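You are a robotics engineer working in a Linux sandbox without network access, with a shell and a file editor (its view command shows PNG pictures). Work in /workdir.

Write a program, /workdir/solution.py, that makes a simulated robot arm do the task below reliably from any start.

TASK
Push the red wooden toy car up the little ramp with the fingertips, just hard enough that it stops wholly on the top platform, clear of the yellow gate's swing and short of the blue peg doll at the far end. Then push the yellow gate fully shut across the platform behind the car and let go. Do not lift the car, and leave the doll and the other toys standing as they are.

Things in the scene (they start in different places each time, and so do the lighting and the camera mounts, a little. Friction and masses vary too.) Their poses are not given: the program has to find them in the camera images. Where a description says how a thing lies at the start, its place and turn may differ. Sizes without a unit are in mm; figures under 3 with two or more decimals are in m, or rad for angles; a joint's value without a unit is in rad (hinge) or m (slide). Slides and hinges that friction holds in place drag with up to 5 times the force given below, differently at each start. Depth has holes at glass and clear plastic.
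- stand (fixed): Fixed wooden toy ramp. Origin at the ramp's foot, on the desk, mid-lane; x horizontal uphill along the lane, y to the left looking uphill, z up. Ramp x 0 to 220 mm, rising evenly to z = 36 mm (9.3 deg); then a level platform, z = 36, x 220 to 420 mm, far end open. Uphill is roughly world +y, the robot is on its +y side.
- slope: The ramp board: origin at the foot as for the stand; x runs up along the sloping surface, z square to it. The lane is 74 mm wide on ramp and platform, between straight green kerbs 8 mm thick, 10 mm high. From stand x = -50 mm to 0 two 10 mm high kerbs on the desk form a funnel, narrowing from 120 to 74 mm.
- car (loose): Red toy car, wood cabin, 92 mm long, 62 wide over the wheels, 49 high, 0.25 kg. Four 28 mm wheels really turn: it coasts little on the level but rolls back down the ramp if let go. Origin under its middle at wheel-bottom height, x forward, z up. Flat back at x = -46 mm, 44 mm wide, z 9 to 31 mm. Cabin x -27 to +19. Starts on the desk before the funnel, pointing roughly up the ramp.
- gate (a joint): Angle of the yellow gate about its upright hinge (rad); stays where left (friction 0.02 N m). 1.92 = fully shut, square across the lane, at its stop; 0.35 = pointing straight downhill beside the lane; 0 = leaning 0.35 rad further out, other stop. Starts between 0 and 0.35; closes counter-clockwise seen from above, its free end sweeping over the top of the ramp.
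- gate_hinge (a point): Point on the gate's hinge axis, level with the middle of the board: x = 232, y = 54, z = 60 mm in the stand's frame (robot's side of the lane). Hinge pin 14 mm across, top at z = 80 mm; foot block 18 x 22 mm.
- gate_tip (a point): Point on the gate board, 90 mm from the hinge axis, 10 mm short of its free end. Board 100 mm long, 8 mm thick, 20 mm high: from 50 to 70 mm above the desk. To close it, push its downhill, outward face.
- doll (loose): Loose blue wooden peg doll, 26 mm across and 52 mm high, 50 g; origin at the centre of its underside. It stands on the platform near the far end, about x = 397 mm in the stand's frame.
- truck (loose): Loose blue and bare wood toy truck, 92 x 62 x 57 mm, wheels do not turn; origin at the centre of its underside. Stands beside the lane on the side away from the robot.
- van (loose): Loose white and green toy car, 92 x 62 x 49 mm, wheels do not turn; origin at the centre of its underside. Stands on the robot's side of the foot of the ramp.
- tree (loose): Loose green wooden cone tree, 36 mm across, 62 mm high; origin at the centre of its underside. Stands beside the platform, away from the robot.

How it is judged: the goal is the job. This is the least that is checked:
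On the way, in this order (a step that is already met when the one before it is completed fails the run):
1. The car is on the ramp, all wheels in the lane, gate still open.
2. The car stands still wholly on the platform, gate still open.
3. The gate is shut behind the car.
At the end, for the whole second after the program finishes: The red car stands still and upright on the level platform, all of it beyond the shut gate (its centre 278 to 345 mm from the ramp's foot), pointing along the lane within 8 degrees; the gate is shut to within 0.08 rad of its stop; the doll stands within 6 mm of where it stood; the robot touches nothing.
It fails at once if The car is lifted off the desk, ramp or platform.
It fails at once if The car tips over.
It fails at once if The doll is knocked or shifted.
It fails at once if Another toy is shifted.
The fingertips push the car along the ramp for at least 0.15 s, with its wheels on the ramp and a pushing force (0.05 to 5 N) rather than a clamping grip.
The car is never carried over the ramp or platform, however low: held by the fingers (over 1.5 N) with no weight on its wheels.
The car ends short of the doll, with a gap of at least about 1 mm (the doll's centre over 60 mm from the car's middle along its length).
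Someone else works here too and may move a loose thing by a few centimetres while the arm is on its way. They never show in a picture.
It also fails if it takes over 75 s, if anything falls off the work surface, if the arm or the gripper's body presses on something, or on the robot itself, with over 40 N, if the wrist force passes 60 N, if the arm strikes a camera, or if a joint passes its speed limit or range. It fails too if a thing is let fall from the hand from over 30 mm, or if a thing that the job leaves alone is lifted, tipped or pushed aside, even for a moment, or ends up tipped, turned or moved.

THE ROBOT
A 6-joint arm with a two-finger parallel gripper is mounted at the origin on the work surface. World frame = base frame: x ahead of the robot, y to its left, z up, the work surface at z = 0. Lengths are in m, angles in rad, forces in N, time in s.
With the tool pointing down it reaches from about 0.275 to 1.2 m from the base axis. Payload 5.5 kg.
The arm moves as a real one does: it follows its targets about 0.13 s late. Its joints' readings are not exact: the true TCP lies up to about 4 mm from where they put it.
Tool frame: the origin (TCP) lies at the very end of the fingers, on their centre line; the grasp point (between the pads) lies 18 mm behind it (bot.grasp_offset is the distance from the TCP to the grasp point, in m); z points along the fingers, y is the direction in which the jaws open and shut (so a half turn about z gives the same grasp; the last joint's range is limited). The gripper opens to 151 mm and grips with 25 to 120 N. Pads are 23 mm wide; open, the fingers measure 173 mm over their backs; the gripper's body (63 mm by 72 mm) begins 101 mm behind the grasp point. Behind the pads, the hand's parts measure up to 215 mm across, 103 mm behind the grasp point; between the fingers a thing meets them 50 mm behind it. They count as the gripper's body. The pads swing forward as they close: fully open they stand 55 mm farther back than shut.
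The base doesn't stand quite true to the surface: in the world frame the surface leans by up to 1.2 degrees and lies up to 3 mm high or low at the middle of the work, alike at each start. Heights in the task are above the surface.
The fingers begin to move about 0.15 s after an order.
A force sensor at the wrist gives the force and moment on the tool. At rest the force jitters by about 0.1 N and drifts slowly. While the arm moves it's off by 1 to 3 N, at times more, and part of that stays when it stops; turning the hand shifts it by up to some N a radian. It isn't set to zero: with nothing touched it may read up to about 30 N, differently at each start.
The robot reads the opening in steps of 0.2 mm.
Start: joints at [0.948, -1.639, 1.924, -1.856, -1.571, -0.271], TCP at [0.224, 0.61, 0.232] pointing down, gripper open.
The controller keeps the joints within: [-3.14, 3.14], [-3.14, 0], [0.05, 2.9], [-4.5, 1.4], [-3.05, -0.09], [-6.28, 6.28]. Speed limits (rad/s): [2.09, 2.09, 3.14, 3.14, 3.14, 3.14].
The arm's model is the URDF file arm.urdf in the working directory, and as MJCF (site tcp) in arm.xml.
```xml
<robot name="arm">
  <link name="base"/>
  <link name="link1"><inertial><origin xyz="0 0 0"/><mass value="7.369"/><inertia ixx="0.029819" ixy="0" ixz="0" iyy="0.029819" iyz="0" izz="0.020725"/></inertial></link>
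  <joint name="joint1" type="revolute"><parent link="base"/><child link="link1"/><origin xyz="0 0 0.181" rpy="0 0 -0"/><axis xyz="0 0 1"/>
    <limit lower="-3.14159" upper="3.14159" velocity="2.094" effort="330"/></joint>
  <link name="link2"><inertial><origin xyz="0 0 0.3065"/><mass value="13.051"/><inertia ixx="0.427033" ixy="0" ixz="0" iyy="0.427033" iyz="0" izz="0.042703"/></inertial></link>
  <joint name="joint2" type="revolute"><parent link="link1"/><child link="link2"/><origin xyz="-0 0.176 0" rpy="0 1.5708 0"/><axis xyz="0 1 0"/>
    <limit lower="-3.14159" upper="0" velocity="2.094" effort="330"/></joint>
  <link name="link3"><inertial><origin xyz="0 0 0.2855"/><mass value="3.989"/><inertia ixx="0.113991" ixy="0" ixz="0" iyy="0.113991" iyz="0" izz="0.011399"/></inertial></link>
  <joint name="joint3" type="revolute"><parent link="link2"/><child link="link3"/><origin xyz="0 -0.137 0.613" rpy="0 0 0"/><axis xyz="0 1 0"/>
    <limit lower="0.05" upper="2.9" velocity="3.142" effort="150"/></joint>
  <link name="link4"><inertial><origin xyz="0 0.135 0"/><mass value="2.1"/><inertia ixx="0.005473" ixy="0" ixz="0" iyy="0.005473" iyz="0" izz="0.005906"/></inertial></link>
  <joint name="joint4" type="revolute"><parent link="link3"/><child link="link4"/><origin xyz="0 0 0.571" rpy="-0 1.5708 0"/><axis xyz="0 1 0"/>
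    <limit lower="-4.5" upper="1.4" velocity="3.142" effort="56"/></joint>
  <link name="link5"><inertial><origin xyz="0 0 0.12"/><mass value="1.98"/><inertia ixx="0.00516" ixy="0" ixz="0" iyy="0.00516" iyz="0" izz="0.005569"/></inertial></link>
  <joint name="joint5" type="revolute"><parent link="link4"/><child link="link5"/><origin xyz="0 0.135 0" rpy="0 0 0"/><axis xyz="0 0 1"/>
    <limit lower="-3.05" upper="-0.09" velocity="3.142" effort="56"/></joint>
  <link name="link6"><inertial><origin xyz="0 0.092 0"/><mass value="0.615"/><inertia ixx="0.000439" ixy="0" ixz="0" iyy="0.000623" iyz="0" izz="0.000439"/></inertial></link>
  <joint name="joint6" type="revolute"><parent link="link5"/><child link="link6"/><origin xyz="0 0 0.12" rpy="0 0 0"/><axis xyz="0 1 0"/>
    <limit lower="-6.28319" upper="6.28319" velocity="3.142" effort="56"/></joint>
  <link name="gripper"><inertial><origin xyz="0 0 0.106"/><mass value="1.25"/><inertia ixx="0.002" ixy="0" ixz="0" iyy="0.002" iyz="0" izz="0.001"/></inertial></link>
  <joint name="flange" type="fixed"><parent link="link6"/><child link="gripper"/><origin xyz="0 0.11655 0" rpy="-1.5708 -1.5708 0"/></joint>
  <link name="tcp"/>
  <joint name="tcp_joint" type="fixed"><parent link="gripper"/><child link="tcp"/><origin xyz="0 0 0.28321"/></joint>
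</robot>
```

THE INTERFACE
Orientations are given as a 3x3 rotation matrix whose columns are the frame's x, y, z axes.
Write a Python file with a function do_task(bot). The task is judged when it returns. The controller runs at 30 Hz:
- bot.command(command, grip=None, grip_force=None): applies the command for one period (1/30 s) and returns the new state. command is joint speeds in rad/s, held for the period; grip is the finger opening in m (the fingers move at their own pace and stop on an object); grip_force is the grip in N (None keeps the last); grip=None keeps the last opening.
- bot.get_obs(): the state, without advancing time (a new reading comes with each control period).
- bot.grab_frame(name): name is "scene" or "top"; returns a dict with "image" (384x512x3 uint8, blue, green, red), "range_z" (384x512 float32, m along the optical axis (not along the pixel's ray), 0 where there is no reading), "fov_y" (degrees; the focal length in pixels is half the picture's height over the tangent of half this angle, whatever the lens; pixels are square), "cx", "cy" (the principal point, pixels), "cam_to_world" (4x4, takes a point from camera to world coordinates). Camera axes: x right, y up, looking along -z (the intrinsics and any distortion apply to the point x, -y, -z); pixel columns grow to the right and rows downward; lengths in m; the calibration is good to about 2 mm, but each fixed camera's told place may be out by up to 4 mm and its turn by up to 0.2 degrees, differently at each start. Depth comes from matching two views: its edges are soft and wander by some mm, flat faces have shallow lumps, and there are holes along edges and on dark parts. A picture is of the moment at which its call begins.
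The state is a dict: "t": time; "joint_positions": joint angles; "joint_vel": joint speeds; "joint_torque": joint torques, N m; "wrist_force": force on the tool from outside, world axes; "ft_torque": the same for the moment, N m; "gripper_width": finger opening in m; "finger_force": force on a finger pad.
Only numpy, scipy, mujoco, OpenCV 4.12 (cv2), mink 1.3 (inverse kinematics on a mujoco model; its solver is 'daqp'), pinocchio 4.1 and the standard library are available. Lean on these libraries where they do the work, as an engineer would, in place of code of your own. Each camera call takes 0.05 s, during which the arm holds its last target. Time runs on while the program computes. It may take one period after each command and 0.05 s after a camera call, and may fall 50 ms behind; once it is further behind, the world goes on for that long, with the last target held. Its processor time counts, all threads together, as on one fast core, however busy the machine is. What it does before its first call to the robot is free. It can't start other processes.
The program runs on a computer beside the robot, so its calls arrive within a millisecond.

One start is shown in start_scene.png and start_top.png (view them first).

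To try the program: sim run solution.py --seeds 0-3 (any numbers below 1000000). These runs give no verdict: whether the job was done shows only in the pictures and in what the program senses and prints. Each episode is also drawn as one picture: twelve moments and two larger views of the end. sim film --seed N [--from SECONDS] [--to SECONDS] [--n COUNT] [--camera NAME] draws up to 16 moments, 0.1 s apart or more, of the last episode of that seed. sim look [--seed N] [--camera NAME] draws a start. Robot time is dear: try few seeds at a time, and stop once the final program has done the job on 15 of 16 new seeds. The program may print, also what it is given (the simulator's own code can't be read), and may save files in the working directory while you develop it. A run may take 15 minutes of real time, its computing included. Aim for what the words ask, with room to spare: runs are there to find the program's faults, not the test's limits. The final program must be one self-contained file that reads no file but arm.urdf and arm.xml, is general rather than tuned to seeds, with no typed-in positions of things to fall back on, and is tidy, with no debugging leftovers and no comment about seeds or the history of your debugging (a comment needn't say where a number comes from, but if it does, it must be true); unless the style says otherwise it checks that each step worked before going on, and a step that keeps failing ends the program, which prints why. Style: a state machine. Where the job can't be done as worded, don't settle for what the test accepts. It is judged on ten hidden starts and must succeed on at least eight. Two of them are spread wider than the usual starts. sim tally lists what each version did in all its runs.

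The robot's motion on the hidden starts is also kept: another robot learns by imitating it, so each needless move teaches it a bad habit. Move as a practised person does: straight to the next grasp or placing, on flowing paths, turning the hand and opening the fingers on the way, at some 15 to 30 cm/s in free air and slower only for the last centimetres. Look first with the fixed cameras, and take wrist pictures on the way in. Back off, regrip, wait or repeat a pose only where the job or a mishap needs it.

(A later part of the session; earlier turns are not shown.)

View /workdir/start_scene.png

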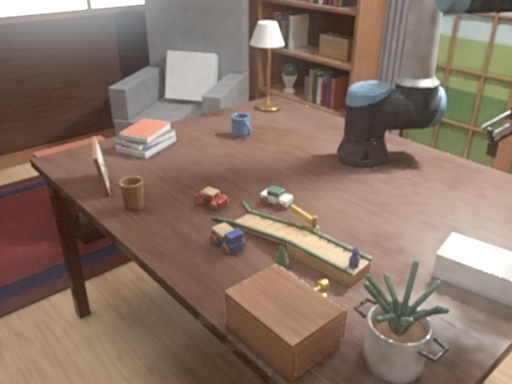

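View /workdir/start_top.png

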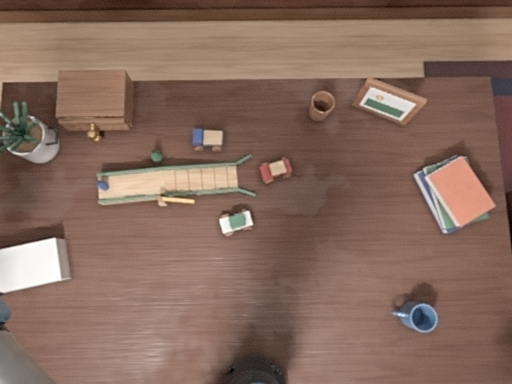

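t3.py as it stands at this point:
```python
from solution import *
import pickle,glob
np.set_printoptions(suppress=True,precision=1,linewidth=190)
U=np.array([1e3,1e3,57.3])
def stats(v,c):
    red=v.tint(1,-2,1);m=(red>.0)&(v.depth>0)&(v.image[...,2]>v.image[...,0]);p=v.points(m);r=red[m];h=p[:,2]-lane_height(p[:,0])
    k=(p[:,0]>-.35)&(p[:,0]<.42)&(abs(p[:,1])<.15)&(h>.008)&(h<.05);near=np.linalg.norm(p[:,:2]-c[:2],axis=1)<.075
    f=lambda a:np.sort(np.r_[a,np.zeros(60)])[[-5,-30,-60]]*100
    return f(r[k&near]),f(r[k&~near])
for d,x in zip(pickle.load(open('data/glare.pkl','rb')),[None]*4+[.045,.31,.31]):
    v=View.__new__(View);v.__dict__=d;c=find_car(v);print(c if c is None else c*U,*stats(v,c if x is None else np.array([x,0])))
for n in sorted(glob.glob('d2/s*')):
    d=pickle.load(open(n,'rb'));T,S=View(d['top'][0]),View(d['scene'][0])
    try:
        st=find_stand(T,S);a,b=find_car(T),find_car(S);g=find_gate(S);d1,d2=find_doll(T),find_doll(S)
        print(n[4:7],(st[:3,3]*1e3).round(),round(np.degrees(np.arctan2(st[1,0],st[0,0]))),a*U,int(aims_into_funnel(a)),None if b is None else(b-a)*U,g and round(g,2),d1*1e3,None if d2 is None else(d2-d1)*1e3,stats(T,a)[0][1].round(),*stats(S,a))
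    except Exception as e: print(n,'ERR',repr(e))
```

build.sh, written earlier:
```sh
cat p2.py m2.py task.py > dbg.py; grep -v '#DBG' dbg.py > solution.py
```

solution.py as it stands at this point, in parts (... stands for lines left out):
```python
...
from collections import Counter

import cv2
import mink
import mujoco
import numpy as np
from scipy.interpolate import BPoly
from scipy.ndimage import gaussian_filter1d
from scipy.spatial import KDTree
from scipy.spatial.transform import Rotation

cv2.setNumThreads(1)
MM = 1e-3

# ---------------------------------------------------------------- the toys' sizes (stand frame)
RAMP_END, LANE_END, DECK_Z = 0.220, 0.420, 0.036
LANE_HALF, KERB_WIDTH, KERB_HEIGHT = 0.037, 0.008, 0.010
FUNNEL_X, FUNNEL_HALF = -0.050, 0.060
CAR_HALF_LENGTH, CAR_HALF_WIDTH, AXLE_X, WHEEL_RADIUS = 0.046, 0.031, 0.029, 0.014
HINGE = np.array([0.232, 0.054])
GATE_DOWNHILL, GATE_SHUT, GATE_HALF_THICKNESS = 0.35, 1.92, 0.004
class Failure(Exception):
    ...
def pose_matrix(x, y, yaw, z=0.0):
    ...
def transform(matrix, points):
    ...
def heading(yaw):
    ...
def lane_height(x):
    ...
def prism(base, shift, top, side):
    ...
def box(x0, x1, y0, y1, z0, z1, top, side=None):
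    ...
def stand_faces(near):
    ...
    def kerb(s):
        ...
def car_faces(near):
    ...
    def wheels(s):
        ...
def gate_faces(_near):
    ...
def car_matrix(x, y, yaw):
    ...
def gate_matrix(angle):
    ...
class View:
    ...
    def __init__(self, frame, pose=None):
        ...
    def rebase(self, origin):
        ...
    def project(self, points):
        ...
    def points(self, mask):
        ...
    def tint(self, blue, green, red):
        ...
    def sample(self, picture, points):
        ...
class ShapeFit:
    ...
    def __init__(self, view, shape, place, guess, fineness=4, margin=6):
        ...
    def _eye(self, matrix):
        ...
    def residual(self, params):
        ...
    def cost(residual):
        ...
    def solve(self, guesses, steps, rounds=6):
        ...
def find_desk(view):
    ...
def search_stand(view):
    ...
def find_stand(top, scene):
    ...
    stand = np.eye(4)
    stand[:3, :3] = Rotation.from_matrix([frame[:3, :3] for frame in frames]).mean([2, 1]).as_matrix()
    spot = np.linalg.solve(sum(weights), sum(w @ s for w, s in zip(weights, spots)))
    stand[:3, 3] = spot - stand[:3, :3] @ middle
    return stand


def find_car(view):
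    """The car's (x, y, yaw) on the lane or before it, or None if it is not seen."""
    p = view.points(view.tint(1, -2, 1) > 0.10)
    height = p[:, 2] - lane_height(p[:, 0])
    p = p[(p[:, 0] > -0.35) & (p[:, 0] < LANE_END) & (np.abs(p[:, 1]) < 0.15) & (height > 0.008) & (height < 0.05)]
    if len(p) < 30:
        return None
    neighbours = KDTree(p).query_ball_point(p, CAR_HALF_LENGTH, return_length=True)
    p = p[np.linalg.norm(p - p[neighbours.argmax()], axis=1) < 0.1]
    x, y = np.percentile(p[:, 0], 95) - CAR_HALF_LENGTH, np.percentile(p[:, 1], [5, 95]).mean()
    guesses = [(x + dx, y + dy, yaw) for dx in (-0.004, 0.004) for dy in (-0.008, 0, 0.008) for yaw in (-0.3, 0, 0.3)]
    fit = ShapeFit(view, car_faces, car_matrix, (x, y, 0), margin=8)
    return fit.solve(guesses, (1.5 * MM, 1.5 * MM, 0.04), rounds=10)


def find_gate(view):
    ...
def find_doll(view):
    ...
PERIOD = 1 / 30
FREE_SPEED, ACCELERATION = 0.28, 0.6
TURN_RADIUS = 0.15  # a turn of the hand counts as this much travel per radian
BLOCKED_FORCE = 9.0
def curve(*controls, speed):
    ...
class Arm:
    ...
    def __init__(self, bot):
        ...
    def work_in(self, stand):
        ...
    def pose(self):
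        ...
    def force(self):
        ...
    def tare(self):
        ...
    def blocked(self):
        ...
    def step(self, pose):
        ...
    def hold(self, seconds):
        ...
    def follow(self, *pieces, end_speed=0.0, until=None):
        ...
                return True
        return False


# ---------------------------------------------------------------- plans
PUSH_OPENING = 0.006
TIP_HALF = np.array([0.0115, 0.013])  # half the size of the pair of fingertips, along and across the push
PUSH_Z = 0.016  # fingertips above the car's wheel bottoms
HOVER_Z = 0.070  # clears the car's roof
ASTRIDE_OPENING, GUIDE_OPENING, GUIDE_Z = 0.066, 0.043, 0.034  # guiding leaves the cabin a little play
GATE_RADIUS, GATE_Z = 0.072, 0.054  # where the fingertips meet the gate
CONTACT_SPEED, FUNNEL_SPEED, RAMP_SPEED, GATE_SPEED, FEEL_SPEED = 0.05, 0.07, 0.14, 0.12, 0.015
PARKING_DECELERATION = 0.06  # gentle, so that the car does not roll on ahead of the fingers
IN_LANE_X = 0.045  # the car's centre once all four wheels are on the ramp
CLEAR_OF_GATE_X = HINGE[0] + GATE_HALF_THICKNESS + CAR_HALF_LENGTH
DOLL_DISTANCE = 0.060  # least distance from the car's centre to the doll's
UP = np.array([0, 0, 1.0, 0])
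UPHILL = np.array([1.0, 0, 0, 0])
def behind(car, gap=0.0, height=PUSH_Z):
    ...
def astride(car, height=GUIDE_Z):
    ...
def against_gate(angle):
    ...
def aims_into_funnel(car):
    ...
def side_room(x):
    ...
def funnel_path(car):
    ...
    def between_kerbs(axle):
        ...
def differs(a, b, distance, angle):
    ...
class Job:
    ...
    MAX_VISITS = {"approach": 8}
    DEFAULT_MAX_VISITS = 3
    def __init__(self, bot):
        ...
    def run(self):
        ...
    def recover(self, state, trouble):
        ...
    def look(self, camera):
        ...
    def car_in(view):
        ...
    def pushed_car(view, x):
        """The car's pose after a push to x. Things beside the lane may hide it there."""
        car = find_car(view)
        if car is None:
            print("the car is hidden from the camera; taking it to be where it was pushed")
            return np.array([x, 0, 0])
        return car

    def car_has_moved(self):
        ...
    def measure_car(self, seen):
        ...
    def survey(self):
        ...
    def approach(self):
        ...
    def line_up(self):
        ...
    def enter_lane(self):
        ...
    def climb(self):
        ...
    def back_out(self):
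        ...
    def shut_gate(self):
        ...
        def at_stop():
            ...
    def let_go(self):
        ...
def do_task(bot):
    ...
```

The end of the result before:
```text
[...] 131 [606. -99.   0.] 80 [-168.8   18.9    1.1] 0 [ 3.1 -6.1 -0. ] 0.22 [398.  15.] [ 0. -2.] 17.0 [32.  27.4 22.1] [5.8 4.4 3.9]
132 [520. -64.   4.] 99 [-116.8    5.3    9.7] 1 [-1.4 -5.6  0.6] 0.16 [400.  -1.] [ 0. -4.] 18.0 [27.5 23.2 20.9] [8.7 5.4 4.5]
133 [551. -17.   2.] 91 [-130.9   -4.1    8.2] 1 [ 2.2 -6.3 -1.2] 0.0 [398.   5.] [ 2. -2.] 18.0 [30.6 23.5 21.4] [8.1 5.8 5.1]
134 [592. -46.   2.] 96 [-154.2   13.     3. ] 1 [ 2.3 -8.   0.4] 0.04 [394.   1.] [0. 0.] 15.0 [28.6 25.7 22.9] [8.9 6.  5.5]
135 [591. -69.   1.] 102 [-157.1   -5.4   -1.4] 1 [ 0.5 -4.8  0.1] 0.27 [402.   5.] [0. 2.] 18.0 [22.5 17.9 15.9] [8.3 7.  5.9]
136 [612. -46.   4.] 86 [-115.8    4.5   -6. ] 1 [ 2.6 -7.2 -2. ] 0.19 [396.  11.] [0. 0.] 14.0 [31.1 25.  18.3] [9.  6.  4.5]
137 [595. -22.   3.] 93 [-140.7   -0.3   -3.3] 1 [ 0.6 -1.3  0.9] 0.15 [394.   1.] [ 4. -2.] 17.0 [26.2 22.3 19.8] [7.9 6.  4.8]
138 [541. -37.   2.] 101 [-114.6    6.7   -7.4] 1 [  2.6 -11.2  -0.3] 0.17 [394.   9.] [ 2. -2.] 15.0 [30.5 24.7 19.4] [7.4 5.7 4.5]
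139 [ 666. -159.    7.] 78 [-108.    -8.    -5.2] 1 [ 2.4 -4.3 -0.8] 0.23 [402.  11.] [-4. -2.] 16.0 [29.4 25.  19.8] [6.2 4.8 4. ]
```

```bash
cd /workdir; OPENBLAS_NUM_THREADS=1 python3 t3.py > old.txt; python3 - <<'E'
def R(a,b):
    global s
    assert s.count(a)==1,a
    s=s.replace(a,b)
s=open('p2.py').read()
a,b=s.index('def find_car'),s.index('    x, y = np.percentile')
s=s[:a]+'''def find_car(view, least_x=-0.35):
    """The car's (x, y, yaw) on the lane or before it, or None if it is not seen."""
    red = view.tint(1, -2, 1)
    mask = (red > 0.07) & (view.image[..., 2] > view.image[..., 0]) & (view.depth > 0)
    p, red = view.points(mask), red[mask]
    height = p[:, 2] - lane_height(p[:, 0])
    keep = (p[:, 0] > least_x) & (p[:, 0] < LANE_END) & (np.abs(p[:, 1]) < 0.15) & (height > 0.008) & (height < 0.05)
    if keep.sum() < 30:
        return None
    p, red = p[keep], red[keep]
    # Glare pales the paint, so redness is judged against the reddest points.
    reddest = np.argsort(red)[-15:]
    p = p[(red > min(0.10, 0.75 * red[reddest[0]])) & (np.linalg.norm(p - np.median(p[reddest], 0), axis=1) < 0.1)]
    if len(p) < 25:
        return None
'''+s[b:]
R("from scipy.spatial import KDTree\n","")
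open('p2.py','w').write(s)
s=open('task.py').read()
R('''Things beside the lane may hide it there."""
        car = find_car(view)
''','''Glare or things beside the lane may hide it there."""
        car = find_car(view, least_x=x - 0.1)
        if car is None:
            car = find_car(view)
''')
R("the car is hidden from the camera; taking","the car is not seen; taking")
R("PUSH_Z = 0.016","PUSH_Z = 0.014");R("0.072, 0.054","0.070, 0.051");R("0.043, 0.034","0.043, 0.033")
open('task.py','w').write(s)
E
sh build.sh; OPENBLAS_NUM_THREADS=1 python3 t3.py > new.txt; diff old.txt new.txt; sim run solution.py --seeds 2000-2007 | grep -v drawn
```

```text
6,7c6,7
< None [9.9 9.1 8.4] [6.7 5.  3.7]
< None [10.2  9.3  8.5] [6.5 4.6 4. ]
---
> [309.   -3.   -0.5] [9.9 9.1 8.4] [6.7 5.  3.7]
> [309.1  -5.1   0.8] [10.2  9.3  8.5] [6.5 4.6 4. ]
10,11c10,11
< 102 [ 618. -126.    2.] 84 [-126.5    3.     1.4] 1 [ 3.2 -4.2 -0.6] 0.34 [404.  -3.] [ 0. -4.] 17.0 [32.9 26.5 20.9] [7.9 4.6 4. ]
< 103 [ 635. -107.    8.] 99 [-115.    -7.8    3. ] 1 [ 1.2 -7.6  2.4] 0.09 [396.   3.] [2. 0.] 15.0 [25.2 23.1 21.2] [8.7 4.9 4.1]
---
> 102 [ 618. -126.    2.] 84 [-126.5    3.     1.4] 1 [ 3.2 -4.3 -0.2] 0.34 [404.  -3.] [ 0. -4.] 17.0 [32.9 26.5 20.9] [7.9 4.6 4. ]
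> 103 [ 635. -107.    8.] 99 [-115.    -7.8    3. ] 1 [ 1.4 -7.7  2.1] 0.09 [396.   3.] [2. 0.] 15.0 [25.2 23.1 21.2] [8.7 4.9 4.1]
15,17c15,17
< 107 [ 558. -167.   -1.] 95 [-140.8  -10.4   10.9] 1 [ 5.  -8.7  0.5] 0.05 [396.  13.] [-2.  0.] 22.0 [30.2 23.5 19.4] [7.6 4.5 3.5]
< 108 [ 493. -124.    6.] 85 [-157.3  -11.2    8.2] 1 [ 4.9 -6.4  0.7] 0.13 [396.   5.] [0. 2.] 19.0 [27.2 22.6 18.7] [6.9 4.  3.1]
< 109 [678. -89.   6.] 84 [-131.5   -5.8   -0.2] 1 [ 5.  -4.4  1. ] 0.17 [396.  17.] [-2.  2.] 19.0 [29.2 24.8 22.2] [5.9 4.4 4.1]
---
> 107 [ 558. -167.   -1.] 95 [-140.8  -10.4   10.9] 1 [ 4.9 -8.7  0.9] 0.05 [396.  13.] [-2.  0.] 22.0 [30.2 23.5 19.4] [7.6 4.5 3.5]
> 108 [ 493. -124.    6.] 85 [-157.3  -11.2    8.2] 1 [ 5.5 -6.6  0.6] 0.13 [396.   5.] [0. 2.] 19.0 [27.2 22.6 18.7] [6.9 4.  3.1]
> 109 [678. -89.   6.] 84 [-131.5   -5.8   -0.2] 1 [ 5.  -4.3  1.1] 0.17 [396.  17.] [-2.  2.] 19.0 [29.2 24.8 22.2] [5.9 4.4 4.1]
24c24
< 116 [584. -40.   7.] 101 [-136.5    5.6    0.8] 1 [ 0.5 -4.7  0.3] 0.27 [394.   3.] [2. 0.] 16.0 [27.2 23.6 20.4] [6.5 4.5 3.9]
---
> 116 [584. -40.   7.] 101 [-136.5    5.6    0.8] 1 [ 0.6 -4.6  0.1] 0.27 [394.   3.] [2. 0.] 16.0 [27.2 23.6 20.4] [6.5 4.5 3.9]
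26,28c26,28
< 118 [620. -37.   5.] 81 [-137.    -9.5    8.4] 1 [ 5.  -6.3  2.2] 0.15 [398.  13.] [-4.  2.] 17.0 [26.6 22.9 20.7] [7.4 5.1 4.5]
< 119 [621. -29.   6.] 79 [-122.5  -12.    -9.8] 0 [ 2.6 -5.1 -3.1] 0.21 [400.  13.] [0. 0.] 16.0 [36.  28.1 19.2] [8.4 6.  4.3]
< 120 [ 530. -188.    4.] 93 [-134.2    4.9   -3.5] 1 [ 5.3 -7.8 -0.9] 0.24 [400.   7.] [-2.  0.] 15.0 [30.3 23.5 19.1] [6.9 5.4 4.3]
---
> 118 [620. -37.   5.] 81 [-137.    -9.5    8.4] 1 [ 4.7 -6.4  2.7] 0.15 [398.  13.] [-4.  2.] 17.0 [26.6 22.9 20.7] [7.4 5.1 4.5]
> 119 [621. -29.   6.] 79 [-122.5  -12.2   -9.8] 0 [ 2.7 -4.9 -3. ] 0.21 [400.  13.] [0. 0.] 16.0 [36.  28.1 19.2] [8.4 6.  4.3]
> 120 [ 530. -188.    4.] 93 [-134.2    4.9   -3.5] 1 [ 5.  -7.6 -0.9] 0.24 [400.   7.] [-2.  0.] 15.0 [30.3 23.5 19.1] [6.9 5.4 4.3]
34,35c34,35
< 126 [561. -83.   0.] 102 [-165.7   -8.3    9.3] 1 [  2.6 -10.6   2.1] 0.01 [398.  -5.] [-2.  2.] 18.0 [18.8 14.8 12.9] [7.  5.9 5. ]
< 127 [ 576. -120.   10.] 100 [-151.1    3.9    6.9] 1 [ 3.9 -2.7 -0.6] 0.2 [394.  -9.] [ 4. -2.] 17.0 [23.9 20.5 17.9] [5.9 4.2 3.6]
---
> 126 [561. -83.   0.] 102 [-165.7   -8.3    9.5] 1 [  2.6 -10.5   2.4] 0.01 [398.  -5.] [-2.  2.] 18.0 [18.8 14.8 12.9] [7.  5.9 5. ]
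> 127 [ 576. -120.   10.] 100 [-151.1    3.9    6.9] 1 [ 3.7 -2.5 -0.8] 0.2 [394.  -9.] [ 4. -2.] 17.0 [23.9 20.5 17.9] [5.9 4.2 3.6]
37c37
< 129 [633.   2.   3.] 100 [-121.1   14.5   -4.4] 1 [  4.5 -10.7  -0. ] 0.08 [404.  -1.] [-4. -2.] 16.0 [30.4 24.  20.8] [10.7  9.6  9. ]
---
> 129 [633.   2.   3.] 100 [-121.1   14.5   -4.4] 1 [  4.4 -10.7  -0.3] 0.08 [404.  -1.] [-4. -2.] 16.0 [30.4 24.  20.8] [10.7  9.6  9. ]
42c42
< 134 [592. -46.   2.] 96 [-154.2   13.     3. ] 1 [ 2.3 -8.   0.4] 0.04 [394.   1.] [0. 0.] 15.0 [28.6 25.7 22.9] [8.9 6.  5.5]
---
> 134 [592. -46.   2.] 96 [-154.2   13.     3. ] 1 [ 2.  -7.7  0.4] 0.04 [394.   1.] [0. 0.] 15.0 [28.6 25.7 22.9] [8.9 6.  5.5]
46c46
< 138 [541. -37.   2.] 101 [-114.6    6.7   -7.4] 1 [  2.6 -11.2  -0.3] 0.17 [394.   9.] [ 2. -2.] 15.0 [30.5 24.7 19.4] [7.4 5.7 4.5]
---
> 138 [541. -37.   2.] 101 [-114.6    6.7   -7.4] 1 [  2.8 -11.1  -1.1] 0.17 [394.   9.] [ 2. -2.] 15.0 [30.5 24.7 19.4] [7.4 5.7 4.5]
seed 2000: ran (15.56 s, 0.17 s of it while the program computed)
  peaks (forces smoothed over 0.04 s; joint_speed as a share of its limit): {'wrist_N': 12.06, 'joint_speed': 0.28}
  printed:
    Done: car 316 mm from the foot, turned 0.3 deg, gate at 1.94 rad, doll at 396 mm
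seed 2001: ran (16.22 s, 0.17 s of it while the program computed)
  peaks (forces smoothed over 0.04 s; joint_speed as a share of its limit): {'wrist_N': 9.16, 'joint_speed': 0.29}
  printed:
    Done: car 315 mm from the foot, turned 0.1 deg, gate at 1.94 rad, doll at 396 mm
seed 2002: ran (15.63 s, 0.15 s of it while the program computed)
  peaks (forces smoothed over 0.04 s; joint_speed as a share of its limit): {'wrist_N': 9.73, 'joint_speed': 0.38}
  printed:
    Done: car 318 mm from the foot, turned 1.5 deg, gate at 1.92 rad, doll at 396 mm
seed 2003: ran (15.15 s, 0.13 s of it while the program computed)
  peaks (forces smoothed over 0.04 s; joint_speed as a share of its limit): {'wrist_N': 10.85, 'joint_speed': 0.32}
  printed:
    Done: car 316 mm from the foot, turned -0.4 deg, gate at 1.93 rad, doll at 394 mm
seed 2004: ran (15.93 s, 0.15 s of it while the program computed)
  peaks (forces smoothed over 0.04 s; joint_speed as a share of its limit): {'wrist_N': 11.26, 'joint_speed': 0.31}
  printed:
    Done: car 313 mm from the foot, turned 0.5 deg, gate at 1.93 rad, doll at 392 mm
seed 2005: ran (16.82 s, 0.17 s of it while the program computed)
  peaks (forces smoothed over 0.04 s; joint_speed as a share of its limit): {'wrist_N': 11.25, 'joint_speed': 0.33}
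  printed:
    Done: car 317 mm from the foot, turned 0.7 deg, gate at 2.00 rad, doll at 394 mm
seed 2006: ran (16.62 s, 0.11 s of it while the program computed)
  peaks (forces smoothed over 0.04 s; joint_speed as a share of its limit): {'wrist_N': 10.7, 'joint_speed': 0.32}
  printed:
    Done: car 315 mm from the foot, turned -0.5 deg, gate at 1.93 rad, doll at 402 mm
seed 2007: ran (16.5 s, 0.15 s of it while the program computed)
  peaks (forces smoothed over 0.04 s; joint_speed as a share of its limit): {'wrist_N': 11.14, 'joint_speed': 0.3}
  printed:
    Done: car 314 mm from the foot, turned -1.6 deg, gate at 1.90 rad, doll at 396 mm
8 run
```

```bash
cd /workdir; sim run solution.py --seeds 2008-2015 | grep -v drawn; sim tally; python3 - <<'E'
import cv2,glob,numpy as np
o=[]
for s in range(2000,2016):
    im=cv2.imread(sorted(glob.glob(f'pics/film_*_{s}.png'))[-1])
    a=cv2.resize(im[85:185,85:235],(450,300),interpolation=cv2.INTER_CUBIC);b=cv2.resize(im[845:1045,770:1070],(450,300),interpolation=cv2.INTER_CUBIC)
    cv2.putText(a,str(s),(5,22),0,.7,(255,255,255),2);o.append(np.hstack([a,b]))
cv2.imwrite('a.png',np.vstack([np.hstack(o[i:i+2]) for i in range(0,16,2)]))
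E
```

View /workdir/a.png

```text
seed 2008: ran (18.74 s, 0.17 s of it while the program computed)
  peaks (forces smoothed over 0.04 s; joint_speed as a share of its limit): {'wrist_N': 10.27, 'joint_speed': 0.38}
  printed:
    the car is not aimed safely into the funnel; lining it up
    Done: car 310 mm from the foot, turned -1.8 deg, gate at 1.93 rad, doll at 392 mm
seed 2009: ran (16.37 s, 0.19 s of it while the program computed)
  peaks (forces smoothed over 0.04 s; joint_speed as a share of its limit): {'wrist_N': 12.18, 'joint_speed': 0.36}
  printed:
    Done: car 316 mm from the foot, turned -0.4 deg, gate at 1.93 rad, doll at 400 mm
seed 2010: ran (16.05 s, 0.2 s of it while the program computed)
  peaks (forces smoothed over 0.04 s; joint_speed as a share of its limit): {'wrist_N': 12.57, 'joint_speed': 0.35}
  printed:
    Stopped: the car is not seen standing straight between the gate and the doll
seed 2011: ran (16.15 s, 0.17 s of it while the program computed)
  peaks (forces smoothed over 0.04 s; joint_speed as a share of its limit): {'wrist_N': 10.64, 'joint_speed': 0.36}
  printed:
    Done: car 313 mm from the foot, turned 1.2 deg, gate at 1.97 rad, doll at 394 mm
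seed 2012: ran (16.01 s, 0.16 s of it while the program computed)
  peaks (forces smoothed over 0.04 s; joint_speed as a share of its limit): {'wrist_N': 9.05, 'joint_speed': 0.43}
  printed:
    Done: car 315 mm from the foot, turned -0.7 deg, gate at 1.96 rad, doll at 394 mm
seed 2013: ran (16.47 s, 0.16 s of it while the program computed)
  peaks (forces smoothed over 0.04 s; joint_speed as a share of its limit): {'wrist_N': 10.07, 'joint_speed': 0.29}
  printed:
    Done: car 314 mm from the foot, turned 0.5 deg, gate at 1.96 rad, doll at 400 mm
seed 2014: ran (18.63 s, 0.17 s of it while the program computed)
  peaks (forces smoothed over 0.04 s; joint_speed as a share of its limit): {'wrist_N': 9.3, 'joint_speed': 0.29}
  printed:
    the car is not aimed safely into the funnel; lining it up
    Done: car 310 mm from the foot, turned 0.8 deg, gate at 1.92 rad, doll at 398 mm
seed 2015: ran (16.44 s, 0.16 s of it while the program computed)
  peaks (forces smoothed over 0.04 s; joint_speed as a share of its limit): {'wrist_N': 11.28, 'joint_speed': 0.28}
  printed:
    Done: car 318 mm from the foot, turned -1.7 deg, gate at 1.95 rad, doll at 396 mm
8 run
version 1, grab.py: 8 runs, on seeds 0-7; peak wrist force 0 N, highest fall 0 mm, largest shift of a thing to be left alone 0 mm
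version 2, e1.py: 2 runs, on seeds 4-5; peak wrist force 20 N, highest fall 0 mm, largest shift of a thing to be left alone 0 mm
version 3, e2.py: 1 runs, on seeds 5; peak wrist force 1 N, highest fall 0 mm, largest shift of a thing to be left alone 0 mm
version 4, dbg.py: 4 runs, on seeds 0-3; peak wrist force 12 N, highest fall 0 mm, largest shift of a thing to be left alone 0 mm
version 5, s1.py: 4 runs, on seeds 0-3; peak wrist force 12 N, highest fall 0 mm, largest shift of a thing to be left alone 0 mm
version 6, s1.py: 4 runs, on seeds 0-3; peak wrist force 17 N, highest fall 0 mm, largest shift of a thing to be left alone 0 mm
version 7, s2.py: 2 runs, on seeds 6-7; peak wrist force 14 N, highest fall 0 mm, largest shift of a thing to be left alone 0 mm
version 8, solution.py: 8 runs, on seeds 1000-1007; peak wrist force 13 N, highest fall 0 mm, largest shift of a thing to be left alone 0 mm
version 9, s3.py: 1 runs, on seeds 1007; peak wrist force 12 N, highest fall 0 mm, largest shift of a thing to be left alone 0 mm
version 10, grab.py: 40 runs, on seeds 100-139; peak wrist force 0 N, highest fall 0 mm, largest shift of a thing to be left alone 0 mm
version 11, solution.py as it stands: 16 runs, on seeds 2000-2015; peak wrist force 13 N, highest fall 0 mm, largest shift of a thing to be left alone 0 mm
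```

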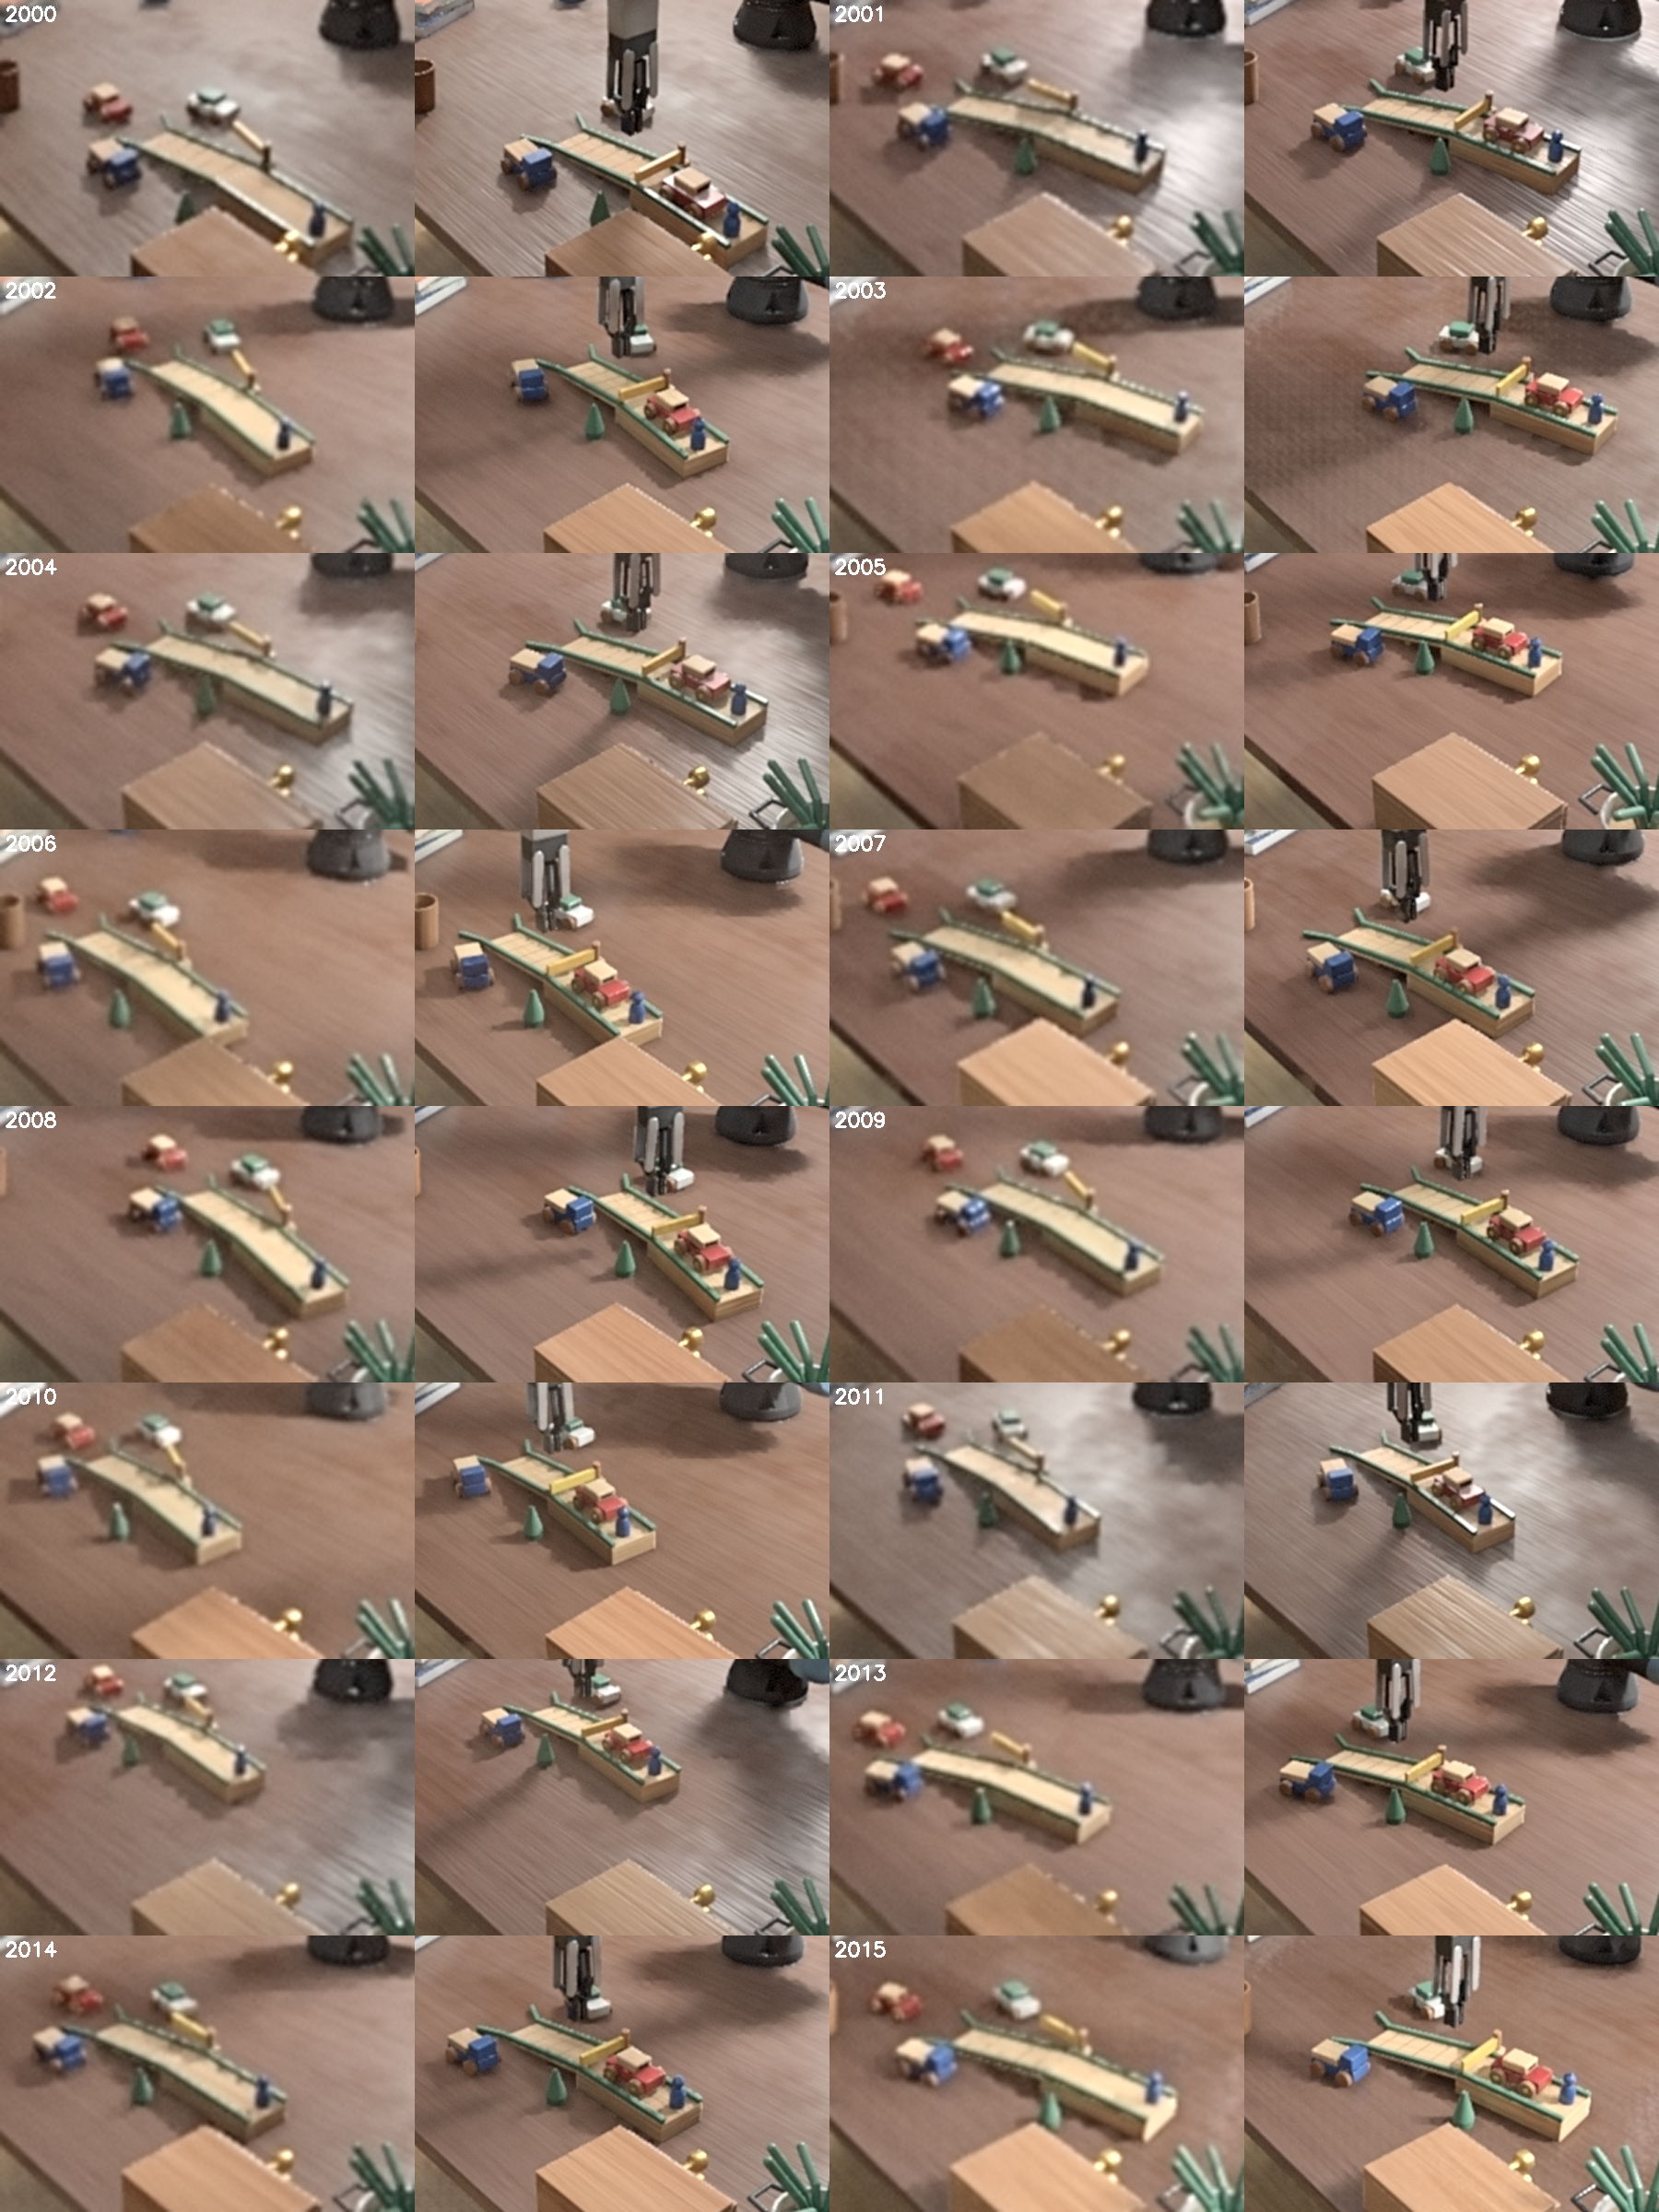

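```bash
cd /workdir; cat solution.py - > s3.py <<'E'

def do_task(bot):
    job=Job(bot);U=np.array([1e3,1e3,57.3])
    try: job.run()
    except Failure as f: print('Stopped',f)
    print('scene',job.car*U,job.gate,job.doll)
    p=job.arm.pose;job.arm.follow(curve(p,p+[-.2,0,.03,0],speed=.28));job.arm.hold(.2)
    v=job.look('top');print('top',find_car(v)*U,find_gate(v),find_doll(v))
    c=v.project([.31,0,.04]).astype(int)
    cv2.imwrite('a.png',cv2.resize(v.image[c[1]-35:c[1]+35,c[0]-55:c[0]+55],None,fx=8,fy=8,interpolation=cv2.INTER_CUBIC))
E
sim run s3.py --seeds 2010
```

View /workdir/a.png

```text
seed 2010: ran (17.5 s, 0.2 s of it while the program computed)
  peaks (forces smoothed over 0.04 s; joint_speed as a share of its limit): {'wrist_N': 12.57, 'joint_speed': 0.35}
  printed:
    Stopped the car is not seen standing straight between the gate and the doll
    scene [350.94592669 -12.28329082  20.70828117] 1.9294462626122297 [0.394 0.001]
    top [314.79043871  11.50629894  -0.41702028] 1.926955702387775 [0.394 0.001]
seed 2010 drawn, picture: /workdir/pics/film_91_2010.png
1 run
```

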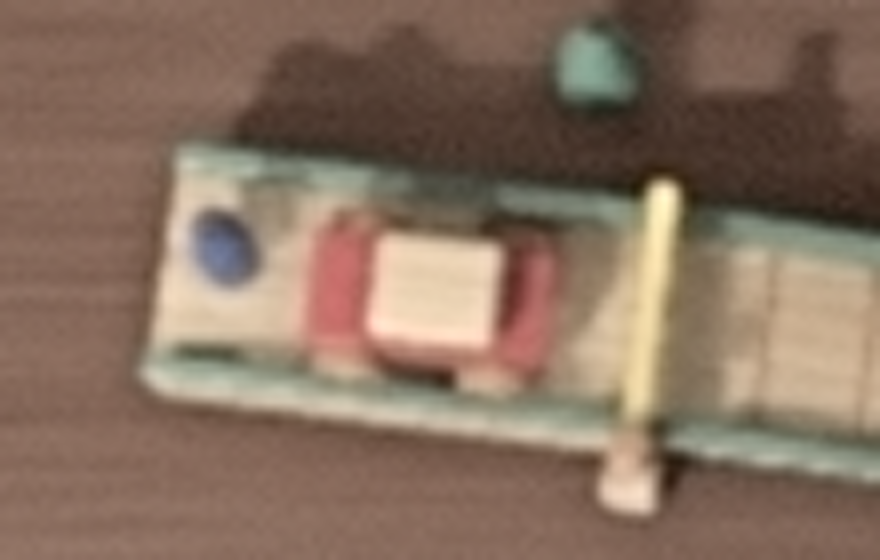

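```bash
cd /workdir; mkdir -p dev; for f in *.py; do [ $f = solution.py ] || mv $f dev/; done; mv build.sh a.png b.png c.png old.txt new.txt data d2 dev/; grep -nEi 'DBG|seed|pickle|open\(' solution.py; python3 -B -c "import solution"; sim tally | grep 'as it stands'; ls
```

```text
version 11, solution.py as it stands: 16 runs, on seeds 2000-2015; peak wrist force 13 N, highest fall 0 mm, largest shift of a thing to be left alone 0 mm
arm.urdf
arm.xml
dev
pics
solution.py
start_scene.png
start_top.png
```

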